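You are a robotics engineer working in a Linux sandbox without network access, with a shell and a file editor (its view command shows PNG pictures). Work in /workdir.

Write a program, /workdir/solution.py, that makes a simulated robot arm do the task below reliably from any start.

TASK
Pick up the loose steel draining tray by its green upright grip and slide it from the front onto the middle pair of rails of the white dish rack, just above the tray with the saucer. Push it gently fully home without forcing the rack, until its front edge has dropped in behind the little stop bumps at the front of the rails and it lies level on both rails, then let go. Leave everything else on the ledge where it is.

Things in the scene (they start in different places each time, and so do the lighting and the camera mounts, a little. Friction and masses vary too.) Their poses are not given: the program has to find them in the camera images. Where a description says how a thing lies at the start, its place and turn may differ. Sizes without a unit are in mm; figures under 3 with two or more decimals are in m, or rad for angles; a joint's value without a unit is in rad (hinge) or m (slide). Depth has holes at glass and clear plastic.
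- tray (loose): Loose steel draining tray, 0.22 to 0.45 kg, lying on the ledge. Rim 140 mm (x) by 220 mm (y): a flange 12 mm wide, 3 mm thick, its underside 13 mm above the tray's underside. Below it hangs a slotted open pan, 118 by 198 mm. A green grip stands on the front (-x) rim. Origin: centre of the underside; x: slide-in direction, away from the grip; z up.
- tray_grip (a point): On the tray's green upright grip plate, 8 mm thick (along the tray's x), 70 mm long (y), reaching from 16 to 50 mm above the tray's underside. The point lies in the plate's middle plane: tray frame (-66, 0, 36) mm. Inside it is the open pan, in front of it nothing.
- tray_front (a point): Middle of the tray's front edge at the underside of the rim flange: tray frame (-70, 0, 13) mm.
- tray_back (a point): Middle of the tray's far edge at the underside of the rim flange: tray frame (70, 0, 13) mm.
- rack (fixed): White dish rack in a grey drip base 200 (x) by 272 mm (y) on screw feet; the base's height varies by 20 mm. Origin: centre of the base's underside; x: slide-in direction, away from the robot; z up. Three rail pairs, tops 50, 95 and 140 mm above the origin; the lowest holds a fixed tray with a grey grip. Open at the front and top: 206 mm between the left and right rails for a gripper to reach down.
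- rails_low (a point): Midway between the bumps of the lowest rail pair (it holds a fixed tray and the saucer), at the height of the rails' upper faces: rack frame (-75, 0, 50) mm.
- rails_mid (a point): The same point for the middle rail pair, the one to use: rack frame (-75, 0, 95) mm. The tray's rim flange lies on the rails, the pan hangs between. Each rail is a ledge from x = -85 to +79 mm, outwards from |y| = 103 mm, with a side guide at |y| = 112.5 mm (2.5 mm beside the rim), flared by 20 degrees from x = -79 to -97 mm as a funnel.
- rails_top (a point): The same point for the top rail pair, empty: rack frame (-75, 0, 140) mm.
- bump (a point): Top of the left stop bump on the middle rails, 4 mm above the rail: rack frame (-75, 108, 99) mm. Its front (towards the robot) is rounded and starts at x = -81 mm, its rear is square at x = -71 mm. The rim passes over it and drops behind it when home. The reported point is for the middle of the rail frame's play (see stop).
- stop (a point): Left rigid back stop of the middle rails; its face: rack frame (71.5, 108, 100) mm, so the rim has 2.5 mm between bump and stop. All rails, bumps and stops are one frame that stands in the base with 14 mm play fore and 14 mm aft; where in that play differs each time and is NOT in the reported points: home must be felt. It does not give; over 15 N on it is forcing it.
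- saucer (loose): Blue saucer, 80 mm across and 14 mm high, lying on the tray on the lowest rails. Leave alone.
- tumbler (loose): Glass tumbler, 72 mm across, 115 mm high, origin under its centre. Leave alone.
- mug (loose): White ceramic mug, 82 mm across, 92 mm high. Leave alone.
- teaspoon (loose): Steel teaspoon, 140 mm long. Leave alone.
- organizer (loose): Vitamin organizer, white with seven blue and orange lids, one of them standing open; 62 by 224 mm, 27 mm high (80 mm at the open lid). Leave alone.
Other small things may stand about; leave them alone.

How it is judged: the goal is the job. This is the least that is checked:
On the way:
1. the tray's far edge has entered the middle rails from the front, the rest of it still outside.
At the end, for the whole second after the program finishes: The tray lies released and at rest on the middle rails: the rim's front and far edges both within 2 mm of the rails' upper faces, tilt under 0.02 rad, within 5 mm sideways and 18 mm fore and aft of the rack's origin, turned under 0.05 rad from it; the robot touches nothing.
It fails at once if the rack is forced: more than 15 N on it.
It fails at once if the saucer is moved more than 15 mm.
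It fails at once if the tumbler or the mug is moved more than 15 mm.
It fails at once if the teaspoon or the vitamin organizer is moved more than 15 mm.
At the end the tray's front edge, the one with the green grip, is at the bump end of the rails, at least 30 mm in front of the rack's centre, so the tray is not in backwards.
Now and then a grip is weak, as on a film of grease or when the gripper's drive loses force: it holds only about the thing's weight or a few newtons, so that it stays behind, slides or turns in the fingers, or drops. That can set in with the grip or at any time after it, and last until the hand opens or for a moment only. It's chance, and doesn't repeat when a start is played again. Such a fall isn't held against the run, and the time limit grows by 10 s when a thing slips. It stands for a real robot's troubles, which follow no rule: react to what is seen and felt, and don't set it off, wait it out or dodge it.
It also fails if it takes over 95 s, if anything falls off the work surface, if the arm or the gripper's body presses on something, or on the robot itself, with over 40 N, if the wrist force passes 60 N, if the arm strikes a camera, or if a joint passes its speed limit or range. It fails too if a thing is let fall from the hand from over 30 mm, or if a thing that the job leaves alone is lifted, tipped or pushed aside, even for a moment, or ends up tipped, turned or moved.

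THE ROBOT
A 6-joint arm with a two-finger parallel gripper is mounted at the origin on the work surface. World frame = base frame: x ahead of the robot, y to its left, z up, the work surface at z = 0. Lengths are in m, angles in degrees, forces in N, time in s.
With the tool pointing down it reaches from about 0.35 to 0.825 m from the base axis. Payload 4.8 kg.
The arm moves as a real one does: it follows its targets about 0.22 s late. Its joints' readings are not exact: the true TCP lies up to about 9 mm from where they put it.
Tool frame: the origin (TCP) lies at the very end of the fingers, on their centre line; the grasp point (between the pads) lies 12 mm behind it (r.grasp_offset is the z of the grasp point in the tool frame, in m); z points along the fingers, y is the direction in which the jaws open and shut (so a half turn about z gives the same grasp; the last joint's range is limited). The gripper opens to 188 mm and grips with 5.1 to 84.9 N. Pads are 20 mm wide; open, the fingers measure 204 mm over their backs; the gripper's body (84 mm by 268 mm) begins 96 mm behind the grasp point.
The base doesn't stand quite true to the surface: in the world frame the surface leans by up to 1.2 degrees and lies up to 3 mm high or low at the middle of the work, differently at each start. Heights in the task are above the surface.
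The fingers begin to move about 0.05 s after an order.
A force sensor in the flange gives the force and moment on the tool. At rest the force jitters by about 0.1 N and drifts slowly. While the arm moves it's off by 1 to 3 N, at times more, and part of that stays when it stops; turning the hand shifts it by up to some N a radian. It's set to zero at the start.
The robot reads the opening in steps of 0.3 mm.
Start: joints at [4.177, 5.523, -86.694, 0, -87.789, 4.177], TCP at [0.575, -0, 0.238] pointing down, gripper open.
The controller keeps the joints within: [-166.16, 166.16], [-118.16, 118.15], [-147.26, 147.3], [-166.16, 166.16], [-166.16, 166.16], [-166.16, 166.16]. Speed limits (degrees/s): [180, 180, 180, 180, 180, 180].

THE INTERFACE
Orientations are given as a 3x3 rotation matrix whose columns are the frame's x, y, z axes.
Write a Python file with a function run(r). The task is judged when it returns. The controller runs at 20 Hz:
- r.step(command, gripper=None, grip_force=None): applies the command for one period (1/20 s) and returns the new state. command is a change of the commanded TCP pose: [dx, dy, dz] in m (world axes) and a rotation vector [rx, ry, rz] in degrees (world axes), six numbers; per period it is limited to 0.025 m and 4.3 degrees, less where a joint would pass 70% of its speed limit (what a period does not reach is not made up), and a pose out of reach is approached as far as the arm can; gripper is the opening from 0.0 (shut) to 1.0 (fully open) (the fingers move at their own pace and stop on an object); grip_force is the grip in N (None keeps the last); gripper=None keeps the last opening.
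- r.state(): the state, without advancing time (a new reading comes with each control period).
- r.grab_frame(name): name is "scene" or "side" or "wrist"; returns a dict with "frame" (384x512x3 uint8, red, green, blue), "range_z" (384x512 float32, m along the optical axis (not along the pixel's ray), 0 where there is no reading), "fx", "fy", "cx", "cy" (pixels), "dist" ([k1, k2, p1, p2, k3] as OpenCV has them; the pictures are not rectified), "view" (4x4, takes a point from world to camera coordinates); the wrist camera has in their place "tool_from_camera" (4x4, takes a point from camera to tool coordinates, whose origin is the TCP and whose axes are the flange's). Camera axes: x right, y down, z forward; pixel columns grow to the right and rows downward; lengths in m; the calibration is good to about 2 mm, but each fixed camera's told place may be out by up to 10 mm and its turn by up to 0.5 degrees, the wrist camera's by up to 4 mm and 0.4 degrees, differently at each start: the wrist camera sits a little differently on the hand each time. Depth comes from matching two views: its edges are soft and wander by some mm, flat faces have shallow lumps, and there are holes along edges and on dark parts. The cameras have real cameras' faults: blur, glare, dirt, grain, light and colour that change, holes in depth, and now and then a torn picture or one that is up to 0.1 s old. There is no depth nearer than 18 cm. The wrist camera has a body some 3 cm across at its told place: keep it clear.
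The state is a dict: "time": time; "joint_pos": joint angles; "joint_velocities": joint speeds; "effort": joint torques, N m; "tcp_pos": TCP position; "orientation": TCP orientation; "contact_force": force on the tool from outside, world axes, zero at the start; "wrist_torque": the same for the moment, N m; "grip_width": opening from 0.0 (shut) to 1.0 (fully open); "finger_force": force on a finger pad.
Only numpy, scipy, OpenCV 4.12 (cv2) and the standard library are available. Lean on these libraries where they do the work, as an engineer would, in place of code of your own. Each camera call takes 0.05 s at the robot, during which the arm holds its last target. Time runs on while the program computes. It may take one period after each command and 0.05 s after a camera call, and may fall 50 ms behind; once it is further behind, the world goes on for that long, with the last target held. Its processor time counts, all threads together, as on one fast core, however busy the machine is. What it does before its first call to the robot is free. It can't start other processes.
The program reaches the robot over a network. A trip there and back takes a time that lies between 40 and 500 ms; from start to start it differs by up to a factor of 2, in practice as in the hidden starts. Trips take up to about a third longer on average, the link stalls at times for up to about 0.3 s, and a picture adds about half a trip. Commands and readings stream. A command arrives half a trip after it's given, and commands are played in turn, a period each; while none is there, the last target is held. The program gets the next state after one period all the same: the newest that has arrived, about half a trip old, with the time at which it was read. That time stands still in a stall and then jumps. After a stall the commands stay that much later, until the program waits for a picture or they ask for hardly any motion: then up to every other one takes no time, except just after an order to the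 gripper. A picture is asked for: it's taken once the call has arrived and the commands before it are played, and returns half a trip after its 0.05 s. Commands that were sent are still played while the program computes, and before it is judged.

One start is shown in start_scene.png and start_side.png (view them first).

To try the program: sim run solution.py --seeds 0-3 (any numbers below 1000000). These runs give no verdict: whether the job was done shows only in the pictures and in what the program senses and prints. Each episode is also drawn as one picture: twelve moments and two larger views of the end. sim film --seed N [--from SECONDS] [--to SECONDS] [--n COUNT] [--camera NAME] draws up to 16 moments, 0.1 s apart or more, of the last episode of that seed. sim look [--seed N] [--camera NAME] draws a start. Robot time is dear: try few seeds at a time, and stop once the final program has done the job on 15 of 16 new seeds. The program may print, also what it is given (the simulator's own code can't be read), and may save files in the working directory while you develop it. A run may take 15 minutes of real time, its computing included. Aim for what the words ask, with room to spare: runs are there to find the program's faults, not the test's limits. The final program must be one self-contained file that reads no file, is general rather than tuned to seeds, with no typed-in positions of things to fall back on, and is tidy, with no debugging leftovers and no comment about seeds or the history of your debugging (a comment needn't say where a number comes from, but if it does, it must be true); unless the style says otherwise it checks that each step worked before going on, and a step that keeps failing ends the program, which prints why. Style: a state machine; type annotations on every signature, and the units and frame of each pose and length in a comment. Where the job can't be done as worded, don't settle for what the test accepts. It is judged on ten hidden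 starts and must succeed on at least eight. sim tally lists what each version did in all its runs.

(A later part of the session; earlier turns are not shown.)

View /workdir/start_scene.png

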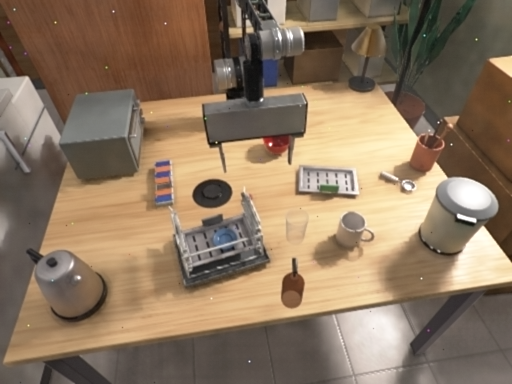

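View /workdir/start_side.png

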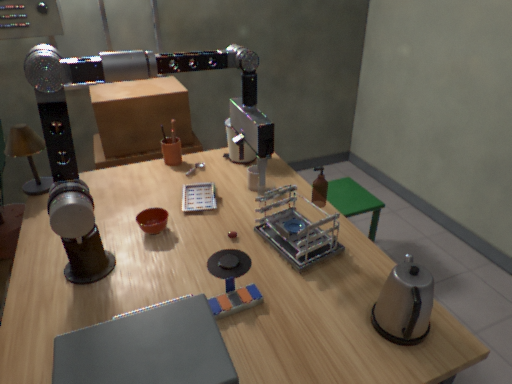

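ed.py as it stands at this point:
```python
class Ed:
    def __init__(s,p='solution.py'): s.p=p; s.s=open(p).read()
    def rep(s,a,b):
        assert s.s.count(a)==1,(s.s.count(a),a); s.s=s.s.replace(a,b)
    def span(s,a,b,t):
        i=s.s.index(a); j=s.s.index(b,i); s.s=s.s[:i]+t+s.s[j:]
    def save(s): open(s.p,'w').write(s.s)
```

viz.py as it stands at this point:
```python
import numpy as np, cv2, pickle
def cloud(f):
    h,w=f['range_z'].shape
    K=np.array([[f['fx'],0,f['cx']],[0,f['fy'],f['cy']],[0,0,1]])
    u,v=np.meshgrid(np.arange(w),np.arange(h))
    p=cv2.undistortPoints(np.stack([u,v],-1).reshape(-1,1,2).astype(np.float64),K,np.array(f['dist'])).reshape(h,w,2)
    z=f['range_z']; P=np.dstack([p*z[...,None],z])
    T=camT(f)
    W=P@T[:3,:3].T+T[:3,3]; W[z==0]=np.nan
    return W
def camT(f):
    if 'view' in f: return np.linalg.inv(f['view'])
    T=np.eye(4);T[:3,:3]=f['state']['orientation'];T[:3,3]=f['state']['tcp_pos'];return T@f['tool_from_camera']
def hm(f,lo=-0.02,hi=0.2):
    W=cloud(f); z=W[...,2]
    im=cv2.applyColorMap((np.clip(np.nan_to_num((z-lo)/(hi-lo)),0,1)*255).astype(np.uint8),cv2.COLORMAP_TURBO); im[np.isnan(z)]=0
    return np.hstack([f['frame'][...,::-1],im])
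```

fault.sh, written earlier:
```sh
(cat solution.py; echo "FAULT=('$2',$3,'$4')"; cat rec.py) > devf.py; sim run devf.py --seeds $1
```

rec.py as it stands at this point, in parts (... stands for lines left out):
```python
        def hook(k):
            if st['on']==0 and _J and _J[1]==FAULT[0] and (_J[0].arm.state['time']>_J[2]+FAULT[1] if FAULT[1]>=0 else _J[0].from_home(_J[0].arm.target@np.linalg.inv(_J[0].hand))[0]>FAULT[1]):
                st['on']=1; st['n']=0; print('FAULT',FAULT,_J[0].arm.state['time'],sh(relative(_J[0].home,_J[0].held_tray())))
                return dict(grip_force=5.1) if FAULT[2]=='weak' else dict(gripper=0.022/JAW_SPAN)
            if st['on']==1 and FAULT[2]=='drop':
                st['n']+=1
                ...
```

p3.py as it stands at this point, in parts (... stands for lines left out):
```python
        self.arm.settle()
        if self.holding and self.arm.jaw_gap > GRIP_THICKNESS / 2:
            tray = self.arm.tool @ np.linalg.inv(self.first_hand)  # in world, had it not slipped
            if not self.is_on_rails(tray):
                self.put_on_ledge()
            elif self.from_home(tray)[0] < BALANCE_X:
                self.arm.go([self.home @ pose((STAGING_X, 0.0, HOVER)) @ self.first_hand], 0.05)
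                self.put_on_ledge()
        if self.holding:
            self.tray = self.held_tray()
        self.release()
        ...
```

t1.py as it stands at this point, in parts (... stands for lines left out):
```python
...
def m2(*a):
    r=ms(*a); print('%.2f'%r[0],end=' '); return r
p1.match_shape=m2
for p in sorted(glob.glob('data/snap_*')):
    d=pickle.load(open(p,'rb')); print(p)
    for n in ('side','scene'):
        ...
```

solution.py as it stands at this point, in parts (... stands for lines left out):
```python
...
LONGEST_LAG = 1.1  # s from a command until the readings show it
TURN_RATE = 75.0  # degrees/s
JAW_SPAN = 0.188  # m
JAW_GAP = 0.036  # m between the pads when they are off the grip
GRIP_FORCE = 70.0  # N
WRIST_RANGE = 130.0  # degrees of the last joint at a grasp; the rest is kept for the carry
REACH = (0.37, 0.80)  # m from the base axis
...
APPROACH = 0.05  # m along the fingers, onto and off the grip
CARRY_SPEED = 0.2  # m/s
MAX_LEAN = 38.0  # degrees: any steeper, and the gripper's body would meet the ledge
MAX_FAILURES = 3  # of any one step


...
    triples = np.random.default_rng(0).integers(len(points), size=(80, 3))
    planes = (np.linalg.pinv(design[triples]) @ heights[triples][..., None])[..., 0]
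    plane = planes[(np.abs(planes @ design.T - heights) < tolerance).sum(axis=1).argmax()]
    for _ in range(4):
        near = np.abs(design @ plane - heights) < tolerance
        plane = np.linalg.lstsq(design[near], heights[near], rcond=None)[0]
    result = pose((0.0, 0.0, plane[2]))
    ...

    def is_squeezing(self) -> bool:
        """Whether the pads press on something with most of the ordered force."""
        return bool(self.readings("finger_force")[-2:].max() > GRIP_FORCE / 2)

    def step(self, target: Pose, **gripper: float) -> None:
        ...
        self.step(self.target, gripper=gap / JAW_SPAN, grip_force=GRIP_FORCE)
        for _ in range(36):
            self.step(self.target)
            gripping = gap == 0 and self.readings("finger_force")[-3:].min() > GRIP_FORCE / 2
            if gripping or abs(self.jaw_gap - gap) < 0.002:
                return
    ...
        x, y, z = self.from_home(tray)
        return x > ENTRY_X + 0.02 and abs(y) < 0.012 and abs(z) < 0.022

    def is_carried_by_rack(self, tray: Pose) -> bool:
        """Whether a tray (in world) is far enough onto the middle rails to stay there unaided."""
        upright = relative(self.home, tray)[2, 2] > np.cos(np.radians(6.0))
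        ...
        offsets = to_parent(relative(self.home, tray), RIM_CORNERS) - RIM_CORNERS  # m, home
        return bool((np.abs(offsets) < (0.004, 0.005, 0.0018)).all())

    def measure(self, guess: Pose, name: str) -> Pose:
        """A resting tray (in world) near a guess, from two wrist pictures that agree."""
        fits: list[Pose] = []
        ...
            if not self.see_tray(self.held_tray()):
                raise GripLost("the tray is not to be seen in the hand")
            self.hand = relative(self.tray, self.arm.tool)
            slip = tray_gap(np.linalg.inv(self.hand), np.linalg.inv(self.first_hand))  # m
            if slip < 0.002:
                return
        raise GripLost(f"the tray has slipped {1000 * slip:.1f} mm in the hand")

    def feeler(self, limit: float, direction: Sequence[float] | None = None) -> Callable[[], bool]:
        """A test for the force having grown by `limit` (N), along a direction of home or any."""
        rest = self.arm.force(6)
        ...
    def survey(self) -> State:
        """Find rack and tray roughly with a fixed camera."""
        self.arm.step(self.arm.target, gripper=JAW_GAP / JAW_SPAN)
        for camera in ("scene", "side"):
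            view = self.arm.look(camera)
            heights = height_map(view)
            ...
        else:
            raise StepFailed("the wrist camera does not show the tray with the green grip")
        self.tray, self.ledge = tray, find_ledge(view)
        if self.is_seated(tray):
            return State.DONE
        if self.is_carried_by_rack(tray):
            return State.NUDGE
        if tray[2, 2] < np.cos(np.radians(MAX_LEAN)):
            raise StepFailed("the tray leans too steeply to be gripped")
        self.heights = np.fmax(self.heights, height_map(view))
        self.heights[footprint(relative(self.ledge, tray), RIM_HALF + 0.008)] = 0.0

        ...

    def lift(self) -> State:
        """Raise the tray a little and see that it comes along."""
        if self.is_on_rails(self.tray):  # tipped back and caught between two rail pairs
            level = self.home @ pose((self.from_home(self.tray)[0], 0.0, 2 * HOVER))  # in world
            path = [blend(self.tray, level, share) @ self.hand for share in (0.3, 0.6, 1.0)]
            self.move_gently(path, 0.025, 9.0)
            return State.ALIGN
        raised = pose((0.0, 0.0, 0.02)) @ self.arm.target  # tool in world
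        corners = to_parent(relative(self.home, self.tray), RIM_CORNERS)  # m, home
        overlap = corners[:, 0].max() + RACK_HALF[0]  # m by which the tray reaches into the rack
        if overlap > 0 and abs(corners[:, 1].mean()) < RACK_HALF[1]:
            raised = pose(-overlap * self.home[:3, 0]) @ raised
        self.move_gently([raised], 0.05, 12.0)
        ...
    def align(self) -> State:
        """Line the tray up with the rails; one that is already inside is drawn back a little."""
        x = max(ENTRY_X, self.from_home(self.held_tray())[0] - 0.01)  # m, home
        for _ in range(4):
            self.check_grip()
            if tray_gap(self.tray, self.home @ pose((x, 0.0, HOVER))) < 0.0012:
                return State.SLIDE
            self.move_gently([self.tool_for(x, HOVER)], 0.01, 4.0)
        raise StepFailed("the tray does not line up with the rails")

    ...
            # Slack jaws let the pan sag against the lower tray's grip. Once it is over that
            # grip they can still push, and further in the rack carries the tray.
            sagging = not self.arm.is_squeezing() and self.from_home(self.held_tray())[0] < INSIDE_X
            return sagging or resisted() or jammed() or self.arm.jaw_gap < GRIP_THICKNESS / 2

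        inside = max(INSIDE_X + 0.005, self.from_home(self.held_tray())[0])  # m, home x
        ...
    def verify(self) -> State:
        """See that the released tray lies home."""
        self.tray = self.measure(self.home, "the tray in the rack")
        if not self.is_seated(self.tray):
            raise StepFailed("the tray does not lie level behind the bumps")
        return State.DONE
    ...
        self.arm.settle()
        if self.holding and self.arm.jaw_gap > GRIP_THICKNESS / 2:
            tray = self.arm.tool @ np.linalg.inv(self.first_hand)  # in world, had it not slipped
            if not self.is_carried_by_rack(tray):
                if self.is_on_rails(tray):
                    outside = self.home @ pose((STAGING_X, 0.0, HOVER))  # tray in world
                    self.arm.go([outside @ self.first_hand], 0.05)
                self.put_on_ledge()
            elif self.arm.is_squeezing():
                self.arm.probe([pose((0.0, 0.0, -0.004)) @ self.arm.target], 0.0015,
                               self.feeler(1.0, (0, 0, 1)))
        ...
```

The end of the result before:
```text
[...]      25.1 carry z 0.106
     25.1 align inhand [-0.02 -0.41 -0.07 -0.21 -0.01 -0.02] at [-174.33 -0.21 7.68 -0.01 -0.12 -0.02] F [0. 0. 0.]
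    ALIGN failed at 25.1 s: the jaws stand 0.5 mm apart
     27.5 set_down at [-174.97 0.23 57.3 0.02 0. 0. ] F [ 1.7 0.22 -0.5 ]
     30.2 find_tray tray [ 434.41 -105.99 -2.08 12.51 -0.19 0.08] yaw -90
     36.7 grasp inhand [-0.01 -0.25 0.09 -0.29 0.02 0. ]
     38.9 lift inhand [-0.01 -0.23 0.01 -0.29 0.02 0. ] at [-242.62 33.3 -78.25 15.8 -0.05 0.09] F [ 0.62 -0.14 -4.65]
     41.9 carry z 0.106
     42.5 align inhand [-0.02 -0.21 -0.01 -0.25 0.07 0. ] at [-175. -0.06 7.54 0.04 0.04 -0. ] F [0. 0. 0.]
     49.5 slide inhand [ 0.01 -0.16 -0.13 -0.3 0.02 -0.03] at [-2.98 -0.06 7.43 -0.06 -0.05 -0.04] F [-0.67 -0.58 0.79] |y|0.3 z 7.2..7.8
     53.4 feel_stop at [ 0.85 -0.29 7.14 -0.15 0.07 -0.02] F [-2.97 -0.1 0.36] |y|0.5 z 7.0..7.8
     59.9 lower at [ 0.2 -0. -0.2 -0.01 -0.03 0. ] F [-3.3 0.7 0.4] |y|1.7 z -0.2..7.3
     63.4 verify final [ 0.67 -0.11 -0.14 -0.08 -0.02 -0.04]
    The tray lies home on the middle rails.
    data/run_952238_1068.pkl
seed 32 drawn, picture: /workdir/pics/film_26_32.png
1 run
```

```bash
cd /workdir; python3 - <<'E'
from ed import Ed
e=Ed()
e.rep('GRIP_FORCE = 70.0  # N','GRIP_FORCE = 40.0  # N: holds the tray level, yet cannot lever it hard against the rack')
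e.rep('[-2:].max() > GRIP_FORCE / 2','[-2:].max() > 0.7 * GRIP_FORCE')
e.rep('[-3:].min() > GRIP_FORCE / 2','[-3:].min() > 0.7 * GRIP_FORCE')
e.span('            slip = tray_gap','    def feeler','''            slid = np.linalg.norm(self.hand[:3, 3] - self.first_hand[:3, 3])  # m
            turned = np.linalg.norm(turn_between(self.hand, self.first_hand))  # degrees
            if slid < 0.002 and turned < 2.0:
                return
        raise GripLost(f"the tray has slipped by {1000 * slid:.1f} mm and {turned:.1f} degrees")

''')
e.rep('''            return sagging or resisted() or jammed() or self.arm.jaw_gap < GRIP_THICKNESS / 2''','''            lost = abs(self.arm.jaw_gap - GRIP_THICKNESS) > GRIP_THICKNESS / 2
            return sagging or lost or resisted() or jammed()''')
e.save()
e=Ed('rec.py')
e.rep("dict(gripper=0.022/JAW_SPAN)","dict(gripper=(0.022 if FAULT[2]=='drop' else 0.07)/JAW_SPAN)")
e.rep("if FAULT[2]=='weak' else","if FAULT[2] in('weak','blip') else")
e.rep("            return k\n","""            if st['on']==1 and FAULT[2]=='blip':
                st['n']+=1
                if st['n']==10: st['on']=2; return k or dict(grip_force=GRIP_FORCE)
            return k
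""")
e.save()
E
bash fault.sh 73 slide -0.07 open; bash fault.sh 0 slide -0.10 blip; bash fault.sh 27 feel_stop 1.0 weak
```

```text
seed 73: ran (72.88 s, 1.05 s of it while the program computed)
  peaks (forces smoothed over 0.04 s; joint_speed as a share of its limit): {'wrist_N': 6.78, 'joint_speed': 0.58}
  printed:
      3.6 find_tray tray [ 490.98 134.12 -5.1 -160.32 0.73 -0.01] yaw 90
      7.7 measure_rack home [ 677.71 -190.73 93.25 11.67 -0.26 0.07]
     15.6 grasp inhand [-0.03 0.43 0.04 -0.16 0.07 -0.03]
     17.5 lift inhand [-0.31 0.46 -0.5 -0.16 0.58 -0.03] at [-118.32 351.05 -78.2 -172.12 1.32 0.43] F [-0.45 -0.25 -4.79]
     23.2 carry z 0.107
     23.6 align inhand [-0.39 0.27 -0.51 -0.08 0.59 -0.01] at [-175.17 -0.18 7.48 0.08 0.02 0.01] F [0. 0. 0.]
    FAULT ('slide', -0.07, 'open') 27.5083 [-88.05   0.02   7.49   0.01   0.01  -0.01]
     29.1 slide inhand [-0.39 0.27 -0.51 -0.08 0.59 -0.01] at [-72.69 -0.1 8.1 0.01 0.01 -0.04] F [ 4.27 -1.96 3.81] |y|2.3 z 6.7..9.6
    SLIDE failed at 29.1 s: the jaws stand 70.0 mm apart
     37.4 set_down at [-259.6 -9.56 96.29 -21.45 0.11 0.23] F [-2.04 1.53 0.89]
     39.6 find_tray tray [ 534.71 -217.55 11.71 11.52 -16.61 0.38] yaw 90
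     45.4 grasp inhand [-0.02 -0.31 0.22 -0.09 0.04 0. ]
     47.7 lift inhand [-0.35 -0.31 -0.38 -0.13 0.58 -0.02] at [-188. 0.74 -61.39 -0.12 -15.67 0.03] F [ 1.96 0.22 -5.46]
     51.7 carry z 0.105
     52.1 align inhand [-0.25 -0.28 -0.38 -0.07 0.53 0.02] at [-174.8 0.18 7.51 0.08 -0.04 0.03] F [0. 0. 0.]
     58.8 slide inhand [-0.3 -0.31 -0.46 -0.04 0.55 -0.01] at [-2.99 0.12 7.42 0.03 0.03 -0.03] F [ 0.9 -1.07 1.05] |y|1.6 z 7.3..7.7
     63.1 feel_stop at [ 1.23 -1.69 7.29 -0.12 0.07 -0.02] F [-2.26 0.72 0.23] |y|1.8 z 7.0..7.6
     68.5 lower at [ 0.5 -0.05 0.84 0. -0. -0.02] F [-3.12 -1.34 0.07] |y|2.2 z 0.8..7.5
     71.4 verify final [ 0.24 -0.02 0.67 -0.01 0.02 -0.02]
    The tray lies home on the middle rails.
    data/run_084655_1272.pkl
seed 73 drawn, picture: /workdir/pics/film_27_73.png
1 run
seed 0: ran (44.78 s, 0.73 s of it while the program computed)
  peaks (forces smoothed over 0.04 s; joint_speed as a share of its limit): {'wrist_N': 7.14, 'joint_speed': 0.47}
  printed:
      3.9 find_tray tray [551.61 246.49 1.29 -28.02 0.94 0.48] yaw 90
      8.8 measure_rack home [ 706.93 -200.09 85.2 -10.43 1.11 0.64]
     16.3 grasp inhand [ 0.02 0.05 0.19 0.24 -0.05 0.04]
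     18.3 lift inhand [-0.39 0.05 -0.51 0.27 0.54 0.01] at [-227.88 406.96 -73.91 -17.42 0.41 -0.25] F [ 0.74 -0.6 -6.02]
     23.1 carry z 0.101
     23.6 align inhand [-0.35 0.17 -0.47 0.22 0.54 0.03] at [-175.02 -0.3 7.52 -0.06 0.01 -0.03] F [0. 0. 0.]
    FAULT ('slide', -0.1, 'blip') 26.7917 [-118.01    1.16    7.55    0.1    -0.08   -0.  ]
     30.7 slide inhand [-0.75 0.12 -1.45 0.24 1.13 -0.02] at [-3.38 -0.11 6.51 0.04 0.59 -0.07] F [0.04 0.73 2.01] |y|2.6 z 5.1..7.7
     35.0 feel_stop at [ 1.29 -0.05 6.62 0.05 0.42 -0.05] F [-3.38 -0.26 1.02] |y|0.3 z 5.4..7.5
     40.0 lower at [ 1.34 -0. 0.75 0.03 0.18 -0.03] F [-3.67 0.15 1.05] |y|0.2 z 0.5..7.2
     43.3 verify final [ 1.1 0.27 0.81 0.19 -0.08 0.02]
    The tray lies home on the middle rails.
    data/run_902379_744.pkl
seed 0 drawn, picture: /workdir/pics/film_28_0.png
1 run
seed 27: ran (44.44 s, 0.81 s of it while the program computed)
  peaks (forces smoothed over 0.04 s; joint_speed as a share of its limit): {'wrist_N': 5.63, 'joint_speed': 0.17}
  printed:
      3.7 find_tray tray [621.08 218.82 -2.12 65.23 -0.44 -0.11] yaw -90
      8.3 measure_rack home [ 693.08 -234.55 104.12 -1.55 -0.05 0.88]
     15.3 grasp inhand [-0.02 0.11 0.01 0.08 0.04 0.02]
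     17.2 lift inhand [-0.26 0.16 -0.33 0.08 0.32 0.07] at [-88.43 447.29 -93.33 66.67 0.63 -0.22] F [-1.43 -1.56 -4.91]
     23.2 carry z 0.117
     23.7 align inhand [-0.16 0.17 -0.3 0.1 0.39 0.04] at [-174.68 -0.04 7.57 -0.16 0.03 -0.01] F [0. 0. 0.]
     30.4 slide inhand [-0.21 0.18 -0.4 0.06 0.38 0.05] at [-3.04 0.13 7.45 -0.02 0. 0. ] F [-1.25 -1.09 0.32] |y|1.9 z 7.2..7.8
    FAULT ('feel_stop', 1.0, 'weak') 31.4333 [-2.46  0.17  7.4  -0.01  0.01  0.01]
     34.8 feel_stop at [ 1.89 -0.12 7.27 -0. 0.1 -0.02] F [-2.94 -0.28 1.82] |y|0.2 z 7.1..7.9
     40.0 lower at [0.8 0.23 0.7 0.01 0.04 0.01] F [-2.02 1.65 2.61] |y|0.5 z 0.6..7.4
     43.0 verify final [ 0.92 0.16 0.38 -0.05 -0.02 -0. ]
    The tray lies home on the middle rails.
    data/run_255266_755.pkl
seed 27 drawn, picture: /workdir/pics/film_29_27.png
1 run
```

```bash
cd /workdir; python3 - <<'E'
from ed import Ed
e=Ed()
e.span('''        if self.is_on_rails(self.tray):  # tipped''','''        raised = pose''','')
e.span('    def is_carried_by_rack(','    def measure(','''    def is_placed(self, x: float, z: float, tolerance: Sequence[float]) -> bool:
        """Whether the tray was seen square and level at x and z, within a tolerance (m, home)."""
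        seen = relative(self.home @ pose((x, 0.0, z)), self.tray)  # tray in its wanted pose
        return bool((np.abs(to_parent(seen, RIM_CORNERS) - RIM_CORNERS) < tolerance).all())

    def is_seated(self) -> bool:
        """Whether the tray was seen lying level on the middle rails, behind the bumps."""
        return self.is_placed(0.0, 0.0, (0.004, 0.005, 0.0022))

''')
e.span('''        if self.is_seated(tray):''','''        self.heights = np.fmax''','''        lean = np.degrees(np.arccos(min(tray[:3, 2] @ self.ledge[:3, 2], 1.0)))
        if self.is_on_rails(tray):
            if lean > 6.0:
                raise StepFailed("the tray is caught askew between the rails")
            return State.DONE if self.is_seated() else State.NUDGE
        if lean > MAX_LEAN:
            raise StepFailed("the tray leans too steeply to be gripped")
''')
e.rep('self.is_seated(self.tray)','self.is_seated()')
e.span('''            if not self.is_carried_by_rack(tray):''','''            elif self.arm.is_squeezing():''','''            if not self.is_on_rails(tray):
                self.put_on_ledge()
            elif self.from_home(tray)[0] < BALANCE_X:
                self.arm.go([self.home @ pose((STAGING_X, 0.0, HOVER)) @ self.first_hand], 0.05)
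                self.put_on_ledge()
''')
e.span('''        for _ in range(4):
            self.check_grip()''','''            self.move_gently([self.tool_for(x, HOVER)], 0.01''','''        for attempt in range(5):
            self.check_grip()
            if self.is_placed(x, HOVER, (0.003, 0.0015, 0.001)):
                return State.SLIDE
            if attempt == 2:
                self.arm.adopt_pose()
''')
e.rep('JAW_GAP = 0.036','JAW_GAP = 0.032')
e.rep('MAX_FAILURES = 3','MAX_FAILURES = 4')
e.rep('''        for camera in ("scene", "side"):''','''        for camera in ("side", "scene") if self.failures[State.FIND_TRAY] == 2 else ("scene", "side"):''')
e.save()
E
cat > t2.py <<'E'
from solution import *
import solution,pickle,glob
from viz import camT
ms=solution.match_shape; sc=[]
def m2(*a):
    r=ms(*a); sc.append(r[0]); return r
solution.match_shape=m2
seen=set()
for p in sorted(glob.glob('data/snap_*'))+sorted(glob.glob('data/run_*')):
    k=p.split('_')[1][:6]
    if k in seen: continue
    seen.add(k); d=pickle.load(open(p,'rb')); fs=[d['scene'],d['side']] if 'snap' in p else [d[1][0]]
    o=k
    for f in fs:
        sc.clear(); v=View(f,camT(f)); H=height_map(v); ra=spot_rack(H); tr=spot_tray(H,ra)
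        if tr is not None: H[footprint(tr,RIM_HALF+.02)]=0; spot_tray(H,ra)
        o+='  | %s %s glass %d'%(np.round(sc,2),None if tr is None else tr[:2,3].round(2),ndimage.label(glass_map(v))[1])
    print(o)
E
python3 t2.py; awk 'length>100{print FILENAME": "FNR": "length}' solution.py; cat solution.py | sed -n '1,100p'
```

```bash
cd /workdir; sed -n '/- moving$/,$p' solution.py
```

```text
016208  | [0.96 0.37 0.14] [0.5  0.26] glass 3  | [0.91 0.21 0.2 ] [0.5  0.26] glass 0
075422  | [0.94 0.38 0.15] [0.48 0.3 ] glass 3  | [0.88 0.2 ] None glass 1
371703  | [0.94 0.34 0.15] [0.58 0.3 ] glass 2  | [0.88 0.25 0.23] [0.58 0.31] glass 0
481954  | [0.94 0.4  0.14] [0.46 0.28] glass 3  | [0.89 0.23 0.2 ] [0.45 0.28] glass 1
493518  | [0.96 0.47 0.14] [0.57 0.23] glass 3  | [0.89 0.24 0.27] [ 0.44 -0.59] glass 1
512282  | [0.91 0.42 0.16] [0.54 0.3 ] glass 3  | [0.91 0.21 0.25] [ 0.42 -0.57] glass 1
681829  | [0.92 0.46 0.14] [0.64 0.13] glass 3  | [0.87 0.2 ] None glass 2
767501  | [0.95 0.49 0.16] [0.61 0.28] glass 3  | [0.87 0.22 0.27] [ 0.5  -0.64] glass 1
834538  | [0.95 0.38 0.15] [0.48 0.21] glass 3  | [0.87 0.23 0.19] [0.47 0.22] glass 1
945926  | [0.95 0.36 0.14] [0.58 0.22] glass 3  | [0.93 0.24 0.26] [ 0.42 -0.57] glass 2
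084655  | [0.92 0.41 0.16] [0.49 0.13] glass 3
117227  | [0.93 0.39 0.14] [0.56 0.2 ] glass 3
255266  | [0.94 0.42 0.15] [0.63 0.22] glass 3
282518  | [0.94 0.36 0.15] [0.54 0.18] glass 3
381264  | [0.93 0.37 0.15] [0.56 0.19] glass 3
384806  | [0.94 0.44 0.14] [0.58 0.14] glass 3
633072  | [0.93 0.38 0.15] [0.51 0.22] glass 3
652825  | [0.92 0.35 0.14] [0.44 0.31] glass 3
771637  | [0.92 0.5  0.14] [0.62 0.24] glass 3
840348  | [0.91 0.32 0.14] [0.44 0.28] glass 3
902379  | [0.94 0.45 0.17] [0.56 0.24] glass 3
952238  | [0.91 0.41 0.15] [0.6  0.14] glass 3
966347  | [0.92 0.47 0.15] [0.62 0.09] glass 3
solution.py: 178: 101
solution.py: 385: 101
solution.py: 711: 105
solution.py: 735: 102
"""Slide the loose draining tray onto the middle rails of the dish rack.

A fixed camera finds tray and rack roughly. The wrist camera then measures them from the slots
in the trays' floors: the fixed tray moves with the rail frame, so "home" is its pose one rail
pitch higher. The back stop and the rails are felt with the wrist force sensor.

Lengths are in m, angles in degrees, forces in N and times in s. A Pose is a 4x4 matrix; "A in B"
takes points from frame A to frame B. Frames:
  world  the robot's base
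  ledge  the world moved onto the work surface, z along its normal
  tool   origin at the TCP, z along the fingers, y along the jaws' travel
  tray   origin at the centre of the underside, x away from the grip, z up
  home   the tray frame once the tray lies seated on the middle rails
"""
from collections import Counter, deque
from collections.abc import Callable, Sequence
from contextlib import suppress
from enum import Enum, auto
from functools import lru_cache
from itertools import product
from operator import itemgetter
from typing import Any

import cv2
import numpy as np
from scipy import ndimage
from scipy.spatial.transform import Rotation

Pose = np.ndarray  # 4x4, translation in m
Alarm = Callable[[], bool | None]  # asked every period; ends a move by returning True or raising

# The tray (m, tray frame).
RIM_HALF = np.array([0.070, 0.110])
PAN_HALF = np.array([0.058, 0.098])
RIM_TOP = 0.016
FLOOR_TOP = 0.002
GRIP = np.array([-0.066, 0.0, 0.036])
GRIP_THICKNESS = 0.008
SLOT_PITCH, SLOT_LENGTH, SLOT_WIDTH = 0.036, 0.026, 0.008
SLOT_SPAN = np.array([1, 2])  # slots on either side of the middle one, along x and y
RIM_CORNERS = np.array([[*(RIM_HALF * s), RIM_TOP] for s in product((-1, 1), repeat=2)])

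# The rack.
RAIL_PITCH = 0.045  # m from one rail pair to the next
RACK_SIDE_HEIGHT = (0.125, 0.215)  # m above the ledge: band that holds the rack's top rails
RACK_SIDE_Y = 0.112  # m from the rack's middle to either side
RACK_HALF = np.array([0.125, 0.148])  # m, rack frame: covers the base wherever the rails stand
LOW_TRAY_HEIGHT = 0.055  # m above the ledge, give or take the screw feet

# The height map (m, ledge frame); it covers the arm's reach.
CELL = 0.004
MAP_CORNER = np.array([0.0, -0.9])
MAP_SHAPE = (250, 450)  # cells along x and y
TEMPLATE_GRID = np.abs(np.mgrid[-45:46, -45:46]) * CELL  # |x| and |y| from a template's centre
OBSTACLE_HEIGHT = 0.06  # the carried tray passes over lower things and round taller ones

# The robot.
PERIOD = 0.05  # s
LONGEST_LAG = 1.1  # s from a command until the readings show it
TURN_RATE = 75.0  # degrees/s
JAW_SPAN = 0.188  # m
JAW_GAP = 0.032  # m between the pads when they are off the grip
GRIP_FORCE = 40.0  # N: holds the tray level, yet cannot lever it hard against the rack
WRIST_RANGE = 130.0  # degrees of the last joint at a grasp; the rest is kept for the carry
REACH = (0.37, 0.80)  # m from the base axis

# The job.
GRASP_TCP = (GRIP[0], 0.0, 0.024)  # m, tray frame: the fingertips stay above the rim
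TRAVEL_HEIGHT = 0.24  # m, world z of the empty TCP between places
SURVEY_HEIGHT = 0.29  # m, world z of the TCP from which the whole tray is in view
HOVER = 0.0075  # m, home z while sliding: the pan must clear the lower tray's grip at 0.005
STAGING_X = -0.205  # m, home x of the tray at the end of the carry
ENTRY_X = -0.175  # m, home x of the tray with its far edge just short of the funnel
INSIDE_X = -0.122  # m, home x at which the pan is over the lower tray's grip
BALANCE_X = -0.055  # m, home x beyond which the rack carries the tray unaided
CREEP_X = -0.003  # m, home x from which the back stop is felt for
APPROACH = 0.05  # m along the fingers, onto and off the grip
CARRY_SPEED = 0.2  # m/s
MAX_LEAN = 38.0  # degrees: any steeper, and the gripper's body would meet the ledge
MAX_FAILURES = 4  # of any one step


class StepFailed(Exception):
    """A step did not have the result it was meant to have."""


class GripLost(StepFailed):
    """The tray is no longer held firmly."""


# ---------------------------------------------------------------- geometry

def pose(position: Sequence[float] = (0.0, 0.0, 0.0), yaw: float = 0.0, pitch: float = 0.0,
         roll: float = 0.0) -> Pose:
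    """Pose from a position (m) and z-y'-x'' angles (degrees), all in the parent frame."""
    result = np.eye(4)
    result[:3, :3] = Rotation.from_euler("ZYX", [yaw, pitch, roll], degrees=True).as_matrix()
    result[:3, 3] = position
    return result
```

```text
# ---------------------------------------------------------------- moving

def hand_down(position: Sequence[float], yaw: float) -> Pose:
    """Tool pose pointing down the parent frame's z (position in m, yaw in degrees)."""
    return pose(position, yaw, roll=180.0)


def wrist_angle(tool: Pose) -> float:
    """The hand's yaw from the arm's plane (degrees), which the last joint has to provide."""
    return wrap(heading(tool[:3, 0]) - heading(tool[:3, 3]))


def hand_turn(start: Pose, end: Pose) -> float:
    """Yaw (degrees) between two tool poses (in world), the way round that the last joint can go."""
    return wrist_angle(end) + heading(end[:3, 3]) - wrist_angle(start) - heading(start[:3, 3])


def at_height(frame: Pose, height: float) -> Pose:
    """A pose moved straight up or down to a z (m) of its parent frame."""
    return pose((0.0, 0.0, height - frame[2, 3])) @ frame


def timed_path(waypoints: Sequence[Pose], speed: float) -> np.ndarray:
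    """One pose a period through the waypoints (in world, at m/s), with ramps and rounded corners."""
    poses = [waypoints[0]] * 3
    for start, end in zip(waypoints, waypoints[1:]):
        duration = max(np.linalg.norm(end[:3, 3] - start[:3, 3]) / speed,
                       np.linalg.norm(turn_between(start, end)) / TURN_RATE)
        count = int(duration / PERIOD) + 1
        poses += [blend(start, end, (i + 1) / count) for i in range(count)]
    path = ndimage.uniform_filter1d(np.array(poses + poses[-1:] * 3), 7, axis=0, mode="nearest")
    path[:, :3, :3] = Rotation.from_matrix(path[:, :3, :3]).as_matrix()
    return path


def obstacle_distances(heights: np.ndarray) -> np.ndarray:
    """Each map cell's distance (m) from tall things; stray depth specks do not count."""
    labels = ndimage.label(heights > OBSTACLE_HEIGHT, np.ones((3, 3)))[0]
    tall = (labels > 0) & (np.bincount(labels.flat)[labels] > 12)
    return ndimage.distance_transform_edt(~tall) * CELL


def plan_carry(heights: np.ndarray, start: Pose, end: Pose, turn: float) -> list[Pose]:
    """Level tray poses from above `start` to `end` (all in ledge), turning by `turn` degrees.

    The tray goes round tall things at the height of `end`, and over them only if hemmed in.
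    """
    distances = obstacle_distances(heights)  # m
    share = np.linspace(0.0, 1.0, 17)
    # Places on the ledge are complex numbers x + iy (m), so that a product turns them.
    body = np.add.outer(np.linspace(-1, 1, 7) * RIM_HALF[0], np.linspace(-1j, 1j, 11) * RIM_HALF[1])
    first, last = complex(*start[:2, 3]), complex(*end[:2, 3])
    offsets = np.linspace(-0.3, 0.3, 11)
    plans = []
    for dx, dy, window in product(offsets, offsets, ((0, 1), (0, 0.6), (0.25, 0.75), (0.4, 1))):
        centres = first + share * (last - first) + 2 * share * (1 - share) * complex(dx, dy)
        yaws = heading(start[:3, 0]) + np.interp(share, window, (0.0, turn))
        spins = np.exp(1j * np.radians(yaws))
        cells = (centres[:, None] + np.outer(spins, body) - complex(*MAP_CORNER)) / CELL
        gaps = ndimage.map_coordinates(distances, [cells.real, cells.imag], order=1).min(axis=1)
        radii = np.abs(centres + GRIP[0] * spins)
        effort = np.hypot(np.abs(np.diff(centres)), np.diff(yaws) / 300).sum()
        crowding = np.square(np.clip(1 - gaps / 0.06, 0, None)).sum()
        overreach = np.abs(radii - np.clip(radii, *REACH)).sum()
        plans.append((effort + crowding + 30 * overreach, centres, yaws, gaps))
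    _, centres, yaws, gaps = min(plans, key=itemgetter(0))
    hemmed_in = gaps.min() < min(0.015, gaps[0] - CELL, gaps[-1] - CELL)
    height = RACK_SIDE_HEIGHT[1] if hemmed_in else end[2, 3]
    return [pose((c.real, c.imag, height), yaw) for c, yaw in zip(centres, yaws)] + [end]


class Arm:
    """The robot, with a record of its commanded pose."""

    def __init__(self, robot: Any) -> None:
        self.robot = robot
        self.state = robot.state()
        self.target = self.tool  # commanded tool in world
        self.recent: deque[dict[str, Any]] = deque([self.state], maxlen=6)  # distinct readings

    @property
    def tool(self) -> Pose:
        """Measured tool in world."""
        tool = pose(self.state["tcp_pos"])
        tool[:3, :3] = self.state["orientation"]
        return tool

    @property
    def jaw_gap(self) -> float:
        """Measured opening (m)."""
        return self.state["grip_width"] * JAW_SPAN

    def readings(self, name: str) -> np.ndarray:
        """The last few values of one entry of the state, oldest first."""
        return np.array([state[name] for state in self.recent])

    def force(self, count: int) -> np.ndarray:
        """Force on the tool (N, world axes), averaged over the last readings."""
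        return self.readings("contact_force")[-count:].mean(axis=0)

    def is_squeezing(self) -> bool:
        """Whether the pads press on something with most of the ordered force."""
        return bool(self.readings("finger_force")[-2:].max() > 0.7 * GRIP_FORCE)

    def step(self, target: Pose, **gripper: float) -> None:
        """Command a tool pose (in world) for one period."""
        change = np.r_[target[:3, 3] - self.target[:3, 3], turn_between(self.target, target)]
        self.state = self.robot.step(change, **gripper)
        self.target = target
        if self.state["time"] > self.recent[-1]["time"]:
            self.recent.append(self.state)

    def follow(self, waypoints: Sequence[Pose], speed: float, until: Alarm = lambda: False) -> bool:
        """Command a way through tool poses (in world) at m/s; True if `until` cut it short."""
        for target in timed_path([self.target, *waypoints], speed):
            if until():
                return True
            self.step(target)
        return False

    def is_within(self, distance: float, angle: float) -> bool:
        """Whether the measured pose is this near (m, degrees) to the commanded one."""
        return bool(np.linalg.norm(self.tool[:3, 3] - self.target[:3, 3]) < distance
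                    and np.linalg.norm(turn_between(self.tool, self.target)) < angle)

    def adopt_pose(self) -> None:
        """Correct the record of the commanded pose: a free arm at rest stands on its target."""
        self.target = self.tool

    def settle(self, until: Alarm = lambda: False) -> bool:
        """Wait for the arm to catch up and come to rest; True if `until` cut that short."""
        for tick in range(50):
            if until():
                return True
            self.step(self.target)
            still = np.ptp(self.readings("joint_pos")[-4:], axis=0).max() < 0.04  # degrees
            if still and (self.is_within(0.001, 0.3) or tick * PERIOD > LONGEST_LAG):
                break
        return False

    def arrive(self, speed: float) -> None:
        """Come to rest at the target, making up (at m/s) for any motion that was lost."""
        self.settle()
        if not self.is_within(0.01, 2.0):
            goal = self.target
            self.adopt_pose()
            self.follow([goal], speed)
            self.settle()
            if not self.is_within(0.01, 2.0):
                self.adopt_pose()
                raise StepFailed("the arm does not get to its target")

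    def go(self, waypoints: Sequence[Pose], speed: float) -> None:
        """Move through free tool poses (in world) at m/s and stop at the last."""
        self.follow(waypoints, speed)
        self.arrive(speed)

    def probe(self, waypoints: Sequence[Pose], speed: float, until: Alarm) -> bool:
        """Move through tool poses (in world) at m/s; True if `until` stopped the arm on the way."""
        stopped = self.follow(waypoints, speed, until) or self.settle(until)
        if stopped:  # the target has run on ahead of the arm: take it back
            ahead, contact = self.target, self.tool
            count = int(np.linalg.norm(ahead[:3, 3] - contact[:3, 3]) / 0.015) + 1
            for i in range(count):
                self.step(blend(ahead, contact, (i + 1) / count))
            self.settle()
        return stopped

    def travel(self, goal: Pose) -> None:
        """Take the empty hand up, across and down to a tool pose (in world)."""
        start = at_height(self.target, max(self.target[2, 3], TRAVEL_HEIGHT))
        end = at_height(goal, max(goal[2, 3], TRAVEL_HEIGHT))
        halfway = hand_down((start[:3, 3] + end[:3, 3]) / 2,
                            heading(start[:3, 0]) + hand_turn(start, end) / 2)
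        self.go([start, halfway, end, goal], 0.3)

    def set_jaws(self, gap: float) -> None:
        """Move the jaws to an opening (m), or onto what is between them, and wait for that."""
        self.step(self.target, gripper=gap / JAW_SPAN, grip_force=GRIP_FORCE)
        for _ in range(36):
            self.step(self.target)
            gripping = gap == 0 and self.readings("finger_force")[-3:].min() > 0.7 * GRIP_FORCE
            if gripping or abs(self.jaw_gap - gap) < 0.002:
                return

    def look(self, camera: str = "wrist") -> View:
        """Take a picture; the arm should be at rest for the wrist camera."""
        shot = self.robot.grab_frame(camera)
        self.state = self.robot.state()
        if camera == "wrist":
            return View(shot, self.tool @ shot["tool_from_camera"])
        return View(shot, np.linalg.inv(shot["view"]))


# ---------------------------------------------------------------- the job

class State(Enum):
    """The steps of the job; each is carried out by the Job method of the same name."""
    SURVEY = auto()
    FIND_TRAY = auto()
    MEASURE_RACK = auto()
    GRASP = auto()
    LIFT = auto()
    CARRY = auto()
    ALIGN = auto()
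    SLIDE = auto()
    FEEL_STOP = auto()
    LOWER = auto()
    RELEASE = auto()
    VERIFY = auto()
    SET_DOWN = auto()
    NUDGE = auto()
    DONE = auto()


# Where each step goes when it fails. A lost grip always leads to SET_DOWN.
AFTER_FAILURE = {
    State.SURVEY: State.SURVEY,
    State.FIND_TRAY: State.SURVEY,
    State.MEASURE_RACK: State.SURVEY,
    State.GRASP: State.SET_DOWN,
    State.LIFT: State.SET_DOWN,
    State.CARRY: State.SET_DOWN,
    State.ALIGN: State.SET_DOWN,
    State.SLIDE: State.ALIGN,
    State.FEEL_STOP: State.SET_DOWN,
    State.LOWER: State.SET_DOWN,
    State.RELEASE: State.RELEASE,
    State.VERIFY: State.FIND_TRAY,
    State.SET_DOWN: State.SET_DOWN,
    State.NUDGE: State.SET_DOWN,
}


class Job:
    """What is known about the scene, and one method for each state."""

    def __init__(self, robot: Any) -> None:
        self.arm = Arm(robot)
        self.failures: Counter[State] = Counter()
        self.heights = np.full(MAP_SHAPE, np.nan)  # m above the ledge, without the loose tray
        self.ledge = np.eye(4)  # ledge in world
        self.tray = np.eye(4)  # loose tray in world, as last seen
        self.home = np.eye(4)  # home in world
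        self.hand_yaw = 90.0  # degrees, tool about the tray's z: which of the two grasps is used
        self.measured_yaw: float | None = None  # hand_yaw with which home was measured
        self.jaw_offset = 0.0  # m, tool y: the camera's error, shown by the jaws centring the grip
        self.hand = np.eye(4)  # tool in tray, as last seen
        self.first_hand = np.eye(4)  # tool in tray, as seen when the jaws had closed
        self.picked_from = np.eye(4)  # tray in world, when the jaws had closed
        self.holding = False
        self.route: list[Pose] = []  # tray in ledge, along the carry

    # ---- helpers

    def grasp_pose(self) -> Pose:
        """Intended tool in tray."""
        return hand_down(GRASP_TCP, self.hand_yaw) @ pose((0.0, self.jaw_offset, 0.0))

    def tool_for(self, x: float, z: float) -> Pose:
        """Tool in world that puts the held tray, square and level, at x and z (m) of home."""
        return self.home @ pose((x, 0.0, z)) @ self.hand

    def held_tray(self) -> Pose:
        """Tray in world, going by the joints and the last seen grip."""
        return self.arm.tool @ np.linalg.inv(self.hand)

    def from_home(self, tray: Pose) -> np.ndarray:
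        """Origin (m, home frame) of a tray pose in world."""
        return to_local(self.home, tray[:3, 3])

    def is_on_rails(self, tray: Pose) -> bool:
        """Whether a tray (in world) is between the middle guides, wholly or in part."""
        x, y, z = self.from_home(tray)
        return x > ENTRY_X + 0.02 and abs(y) < 0.012 and abs(z) < 0.022

    def is_placed(self, x: float, z: float, tolerance: Sequence[float]) -> bool:
        """Whether the tray was seen square and level at x and z, within a tolerance (m, home)."""
        seen = relative(self.home @ pose((x, 0.0, z)), self.tray)  # tray in its wanted pose
        return bool((np.abs(to_parent(seen, RIM_CORNERS) - RIM_CORNERS) < tolerance).all())

    def is_seated(self) -> bool:
        """Whether the tray was seen lying level on the middle rails, behind the bumps."""
        return self.is_placed(0.0, 0.0, (0.004, 0.005, 0.0022))

    def measure(self, guess: Pose, name: str) -> Pose:
        """A resting tray (in world) near a guess, from two wrist pictures that agree."""
        fits: list[Pose] = []
        for _ in range(5):
            fit = fit_tray(self.arm.look(), guess)
            if fit is None:
                continue
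            for other in fits:
                if tray_gap(fit, other) < 0.0008:
                    return blend(fit, other, 0.5)
            fits.append(fit)
        raise StepFailed(f"no clear sight of {name}")

    def see_tray(self, guess: Pose) -> bool:
        """Update the loose tray's pose from a guess (in world); False if it is not there."""
        for _ in range(3):
            view = self.arm.look()
            tray = fit_tray(view, guess)
            if tray is None:
                tray = find_loose_tray(view)
            if tray is not None:
                self.tray = tray
                return True
        return False

    def feel_grip(self) -> None:
        """Raise unless the jaws are pressing flat on the grip."""
        if abs(self.arm.jaw_gap - GRIP_THICKNESS) > 0.002:
            raise GripLost(f"the jaws stand {1000 * self.arm.jaw_gap:.1f} mm apart")
        if not self.arm.is_squeezing():
            raise GripLost("the jaws have lost their force")

    def check_grip(self) -> None:
        """Measure the tray in the hand; raise if two pictures show that it has slipped."""
        for _ in range(2):
            self.feel_grip()
            if not self.see_tray(self.held_tray()):
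                raise GripLost("the tray is not to be seen in the hand")
            self.hand = relative(self.tray, self.arm.tool)
            slid = np.linalg.norm(self.hand[:3, 3] - self.first_hand[:3, 3])  # m
            turned = np.linalg.norm(turn_between(self.hand, self.first_hand))  # degrees
            if slid < 0.002 and turned < 2.0:
                return
        raise GripLost(f"the tray has slipped by {1000 * slid:.1f} mm and {turned:.1f} degrees")

    def feeler(self, limit: float, direction: Sequence[float] | None = None) -> Callable[[], bool]:
        """A test for the force having grown by `limit` (N), along a direction of home or any."""
        rest = self.arm.force(6)

        def touched() -> bool:
            force = (self.arm.force(3) - rest) @ self.home[:3, :3]  # N, home axes
            return (np.linalg.norm(force) if direction is None else force @ direction) > limit
        return touched

    def move_gently(self, waypoints: Sequence[Pose], speed: float, limit: float) -> None:
        """Move through tool poses (in world, m/s); raise if that takes over `limit` (N)."""
        if self.arm.probe(waypoints, speed, self.feeler(limit)):
            raise StepFailed("something is in the way")

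    def retrace_route(self) -> Pose:
        """Go back along the carry to the last clear spot; the tray (in world) as it would lie."""
        here = relative(self.ledge, self.arm.tool @ np.linalg.inv(self.first_hand))  # tray in ledge
        now = int(np.argmin([tray_gap(here, place) for place in self.route]))
        spot = now
        while spot > 0 and (self.heights[footprint(self.route[spot], RIM_HALF + 0.01)] > 0.01).sum() > 8:
            spot -= 1
        headroom = pose((0.0, 0.0, 0.0 if self.arm.is_squeezing() else 0.04))  # m, if it hangs low
        self.arm.go([headroom @ self.ledge @ place @ self.first_hand
                     for place in reversed(self.route[spot:now + 1])], CARRY_SPEED)
        return self.ledge @ at_height(self.route[spot], 0.0) if spot else self.picked_from

    def put_on_ledge(self) -> None:
        """Bring a badly held tray down to just above a clear spot."""
        rest = self.retrace_route() if self.route else self.picked_from  # tray in world
        if self.arm.jaw_gap < GRIP_THICKNESS / 2:
            return
        tray = self.tray if self.see_tray(self.held_tray()) else self.held_tray()  # in world
        # In slack jaws the tray swings level as its low edge lands, so only its grip counts.
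        marks = RIM_CORNERS if self.arm.is_squeezing() else GRIP[None]  # m, tray
        drop = (to_parent(tray, marks) - to_parent(rest, marks))[:, 2].min() - 0.005  # m
        if drop > 0:
            self.arm.probe([pose((0.0, 0.0, -drop)) @ self.arm.target], 0.1, self.feeler(10.0))

    # ---- states

    def survey(self) -> State:
        """Find rack and tray roughly with a fixed camera."""
        self.arm.step(self.arm.target, gripper=JAW_GAP / JAW_SPAN)
        for camera in ("side", "scene") if self.failures[State.FIND_TRAY] == 2 else ("scene", "side"):
            view = self.arm.look(camera)
            heights = height_map(view)
            rack = spot_rack(heights)
            tray = None if rack is None else spot_tray(heights, rack)
            if tray is not None:
                heights[glass_map(view)] = RACK_SIDE_HEIGHT[1]
                heights[footprint(tray, RIM_HALF + 0.01)] = 0.0
                self.heights, self.tray, self.measured_yaw = heights, tray, None
                self.home = rack @ pose((0.0, 0.0, LOW_TRAY_HEIGHT + RAIL_PITCH))
                return State.FIND_TRAY
        raise StepFailed("the fixed cameras do not show both rack and tray")

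    def find_tray(self) -> State:
        """Look down on the tray, tell its front from its back and choose the grasp."""
        centre = self.tray[:3, 3]  # m, world
        wrist = np.clip(wrap(heading(self.arm.target[:3, 0]) - heading(centre)), -110, 110)
        for swing in (0, 40, -40):  # degrees: another angle shifts glare and the fingers' shadow
            above = hand_down((*centre[:2], SURVEY_HEIGHT), heading(centre) + wrist + swing)
            self.arm.travel(above @ pose((-0.06, 0.0, 0.0)))
            view = self.arm.look()
            tray = find_loose_tray(view)
            if tray is not None:
                break
        else:
            raise StepFailed("the wrist camera does not show the tray with the green grip")
        self.tray, self.ledge = tray, find_ledge(view)
        lean = np.degrees(np.arccos(min(tray[:3, 2] @ self.ledge[:3, 2], 1.0)))
        if self.is_on_rails(tray):
            if lean > 6.0:
                raise StepFailed("the tray is caught askew between the rails")
            return State.DONE if self.is_seated() else State.NUDGE
        if lean > MAX_LEAN:
            raise StepFailed("the tray leans too steeply to be gripped")
        self.heights = np.fmax(self.heights, height_map(view))
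        self.heights[footprint(relative(self.ledge, tray), RIM_HALF + 0.008)] = 0.0

        def awkwardness(yaw: float) -> tuple[bool, bool, float]:
            grasp = hand_down(GRASP_TCP, yaw)  # tool in tray
            twist = abs(wrist_angle(tray @ grasp))
            return (twist > WRIST_RANGE, yaw != self.measured_yaw,
                    abs(hand_turn(tray @ grasp, self.home @ grasp)) + twist / 4)

        self.hand_yaw = min((90.0, -90.0), key=awkwardness)
        return State.GRASP if self.hand_yaw == self.measured_yaw else State.MEASURE_RACK

    def measure_rack(self) -> State:
        """Measure home with the arm posed as for sliding, so that calibration errors cancel."""
        self.arm.travel(self.home @ pose((-0.07, 0.0, 0.04)) @ self.grasp_pose())
        low_tray = self.measure(self.home @ pose((0.0, 0.0, -RAIL_PITCH)), "the rack's fixed tray")
        self.home = low_tray @ pose((0.0, 0.0, RAIL_PITCH))
        self.measured_yaw = self.hand_yaw
        self.arm.adopt_pose()
        return State.GRASP

    def grasp(self) -> State:
        """Measure the tray from just above its grip, go down and close the jaws."""
        self.arm.travel(self.tray @ pose((0.0, 0.0, APPROACH)) @ self.grasp_pose())
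        expected = self.tray
        if not self.see_tray(expected) or tray_gap(expected, self.tray) > 0.02:
            raise StepFailed("the tray is not where it was")
        self.move_gently([self.tray @ self.grasp_pose()], 0.07, 8.0)
        self.arm.set_jaws(0.0)
        self.feel_grip()
        if not self.see_tray(self.tray):
            raise StepFailed("the tray is not to be seen in the hand")
        self.hand = self.first_hand = relative(self.tray, self.arm.tool)
        self.jaw_offset += relative(self.grasp_pose(), self.hand)[1, 3]
        self.holding, self.picked_from, self.route = True, self.tray, []
        return State.LIFT

    def lift(self) -> State:
        """Raise the tray a little and see that it comes along."""
        raised = pose((0.0, 0.0, 0.02)) @ self.arm.target  # tool in world
        corners = to_parent(relative(self.home, self.tray), RIM_CORNERS)  # m, home
        overlap = corners[:, 0].max() + RACK_HALF[0]  # m by which the tray reaches into the rack
        if overlap > 0 and abs(corners[:, 1].mean()) < RACK_HALF[1]:
            raised = pose(-overlap * self.home[:3, 0]) @ raised
        self.move_gently([raised], 0.05, 12.0)
        self.check_grip()
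        return State.CARRY

    def carry(self) -> State:
        """Take the tray round the other things to the front of the middle rails."""
        staging = relative(self.ledge, self.home @ pose((STAGING_X, 0.0, HOVER)))  # tray in ledge
        entry = self.tool_for(ENTRY_X, HOVER)
        self.route = plan_carry(self.heights, relative(self.ledge, self.tray), staging,
                                hand_turn(self.arm.target, entry))
        path = [self.ledge @ place @ self.hand for place in self.route]
        self.arm.follow([*path, entry], CARRY_SPEED, until=self.feel_grip)
        self.arm.arrive(CARRY_SPEED)
        return State.ALIGN

    def align(self) -> State:
        """Line the tray up with the rails; one that is already inside is drawn back a little."""
        x = max(ENTRY_X, self.from_home(self.held_tray())[0] - 0.01)  # m, home
        for attempt in range(5):
            self.check_grip()
            if self.is_placed(x, HOVER, (0.003, 0.0015, 0.001)):
                return State.SLIDE
            if attempt == 2:
                self.arm.adopt_pose()
            self.move_gently([self.tool_for(x, HOVER)], 0.01, 4.0)
        raise StepFailed("the tray does not line up with the rails")

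    def slide(self) -> State:
        """Slide the tray in between the guides until it is just short of home."""
        resisted, jammed = self.feeler(3.5, (-1, 0, 0)), self.feeler(8.0)

        def trouble() -> bool:
            # Slack jaws let the pan sag against the lower tray's grip. Once it is over that
            # grip they can still push, and further in the rack carries the tray.
            sagging = not self.arm.is_squeezing() and self.from_home(self.held_tray())[0] < INSIDE_X
            lost = abs(self.arm.jaw_gap - GRIP_THICKNESS) > GRIP_THICKNESS / 2
            return sagging or lost or resisted() or jammed()

        inside = max(INSIDE_X + 0.005, self.from_home(self.held_tray())[0])  # m, home x
        self.arm.follow([self.tool_for(inside, HOVER)], 0.025, trouble)
        stopped = self.arm.probe([self.tool_for(CREEP_X, HOVER)], 0.045, trouble)
        self.check_grip()
        if stopped:
            raise StepFailed("the tray meets resistance on its way in")
        return State.FEEL_STOP

    def feel_stop(self) -> State:
        """Creep on until the back stop is felt."""
        if not self.arm.probe([self.tool_for(0.008, HOVER)], 0.0015, self.feeler(2.0, (-1, 0, 0))):
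            raise StepFailed("the back stop is not felt")
        if self.from_home(self.held_tray())[0] < CREEP_X + 0.001:
            raise StepFailed("the tray sticks short of home")
        return State.LOWER

    def lower(self) -> State:
        """Ease off the stop and let the front edge down behind the bumps."""
        x = self.from_home(self.held_tray())[0] - 0.0008  # m, home
        caught = self.feeler(1.5, (0, 0, 1))
        self.arm.follow([self.tool_for(x, HOVER - 0.001), self.tool_for(x, 0.0012)], 0.0018, caught)
        carried = self.feeler(1.2, (0, 0, 1))
        touched = self.arm.probe([self.tool_for(x, -0.003)], 0.001, lambda: caught() or carried())
        if not touched or self.from_home(self.held_tray())[2] > 0.0025:
            raise StepFailed("the front edge has not dropped behind the bumps")
        return State.RELEASE

    def release(self) -> State:
        """Open the jaws and draw them off the grip."""
        self.arm.set_jaws(JAW_GAP)
        if self.arm.jaw_gap < JAW_GAP - 0.005:
            raise StepFailed("the jaws do not open")
        self.holding = False
        self.arm.go([self.arm.target @ pose((0.0, 0.0, -APPROACH))], 0.1)
        return State.VERIFY

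    def verify(self) -> State:
        """See that the released tray lies home."""
        self.tray = self.measure(self.home, "the tray in the rack")
        if not self.is_seated():
            raise StepFailed("the tray does not lie level behind the bumps")
        return State.DONE

    def set_down(self) -> State:
        """Rest a badly held tray on the rack or the ledge and let go, to grip it afresh."""
        self.arm.settle()
        if self.holding and self.arm.jaw_gap > GRIP_THICKNESS / 2:
            tray = self.arm.tool @ np.linalg.inv(self.first_hand)  # in world, had it not slipped
            if not self.is_on_rails(tray):
                self.put_on_ledge()
            elif self.from_home(tray)[0] < BALANCE_X:
                self.arm.go([self.home @ pose((STAGING_X, 0.0, HOVER)) @ self.first_hand], 0.05)
                self.put_on_ledge()
            elif self.arm.is_squeezing():
                self.arm.probe([pose((0.0, 0.0, -0.004)) @ self.arm.target], 0.0015,
                               self.feeler(1.0, (0, 0, 1)))
        if self.holding:
            self.tray = self.held_tray()
        self.release()
        return State.FIND_TRAY

    def nudge(self) -> State:
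        """Push a tray that the rack already carries home with one finger of the open hand."""
        x = self.from_home(self.tray)[0]  # m, home
        astride = self.home @ pose((x, 0.0, HOVER)) @ self.grasp_pose()  # tool in world
        self.arm.travel(astride @ pose((0.0, 0.0, -APPROACH)))
        self.move_gently([astride], 0.07, 8.0)
        self.hand = pose(((JAW_GAP - GRIP_THICKNESS) / 2, 0.0, 0.0)) @ self.grasp_pose()
        stopped = self.feeler(4.0, (-1, 0, 0))
        self.arm.follow([self.tool_for(CREEP_X - 0.001, HOVER)], 0.012, stopped)
        if not self.arm.probe([self.tool_for(0.008, HOVER)], 0.0015, stopped):
            raise StepFailed("the back stop is not felt")
        self.arm.go([pose(-0.008 * self.home[:3, 0]) @ self.arm.target], 0.03)
        return State.RELEASE


def run(r: Any) -> None:
    """Step through the states until the tray is home or a step keeps failing."""
    cv2.setNumThreads(1)
    job, state = Job(r), State.SURVEY
    while state is not State.DONE:
        try:
            state = getattr(job, state.name.lower())()
        except StepFailed as failure:
            job.failures[state] += 1
            print(f"{state.name} failed at {job.arm.state['time']:.1f} s: {failure}")
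            if job.failures[state] >= MAX_FAILURES:
                print(f"Giving up: {state.name} has failed {MAX_FAILURES} times.")
                if job.holding:
                    with suppress(StepFailed):
                        job.set_down()
                return
            state = State.SET_DOWN if isinstance(failure, GripLost) else AFTER_FAILURE[state]
    print("The tray lies home on the middle rails.")
```

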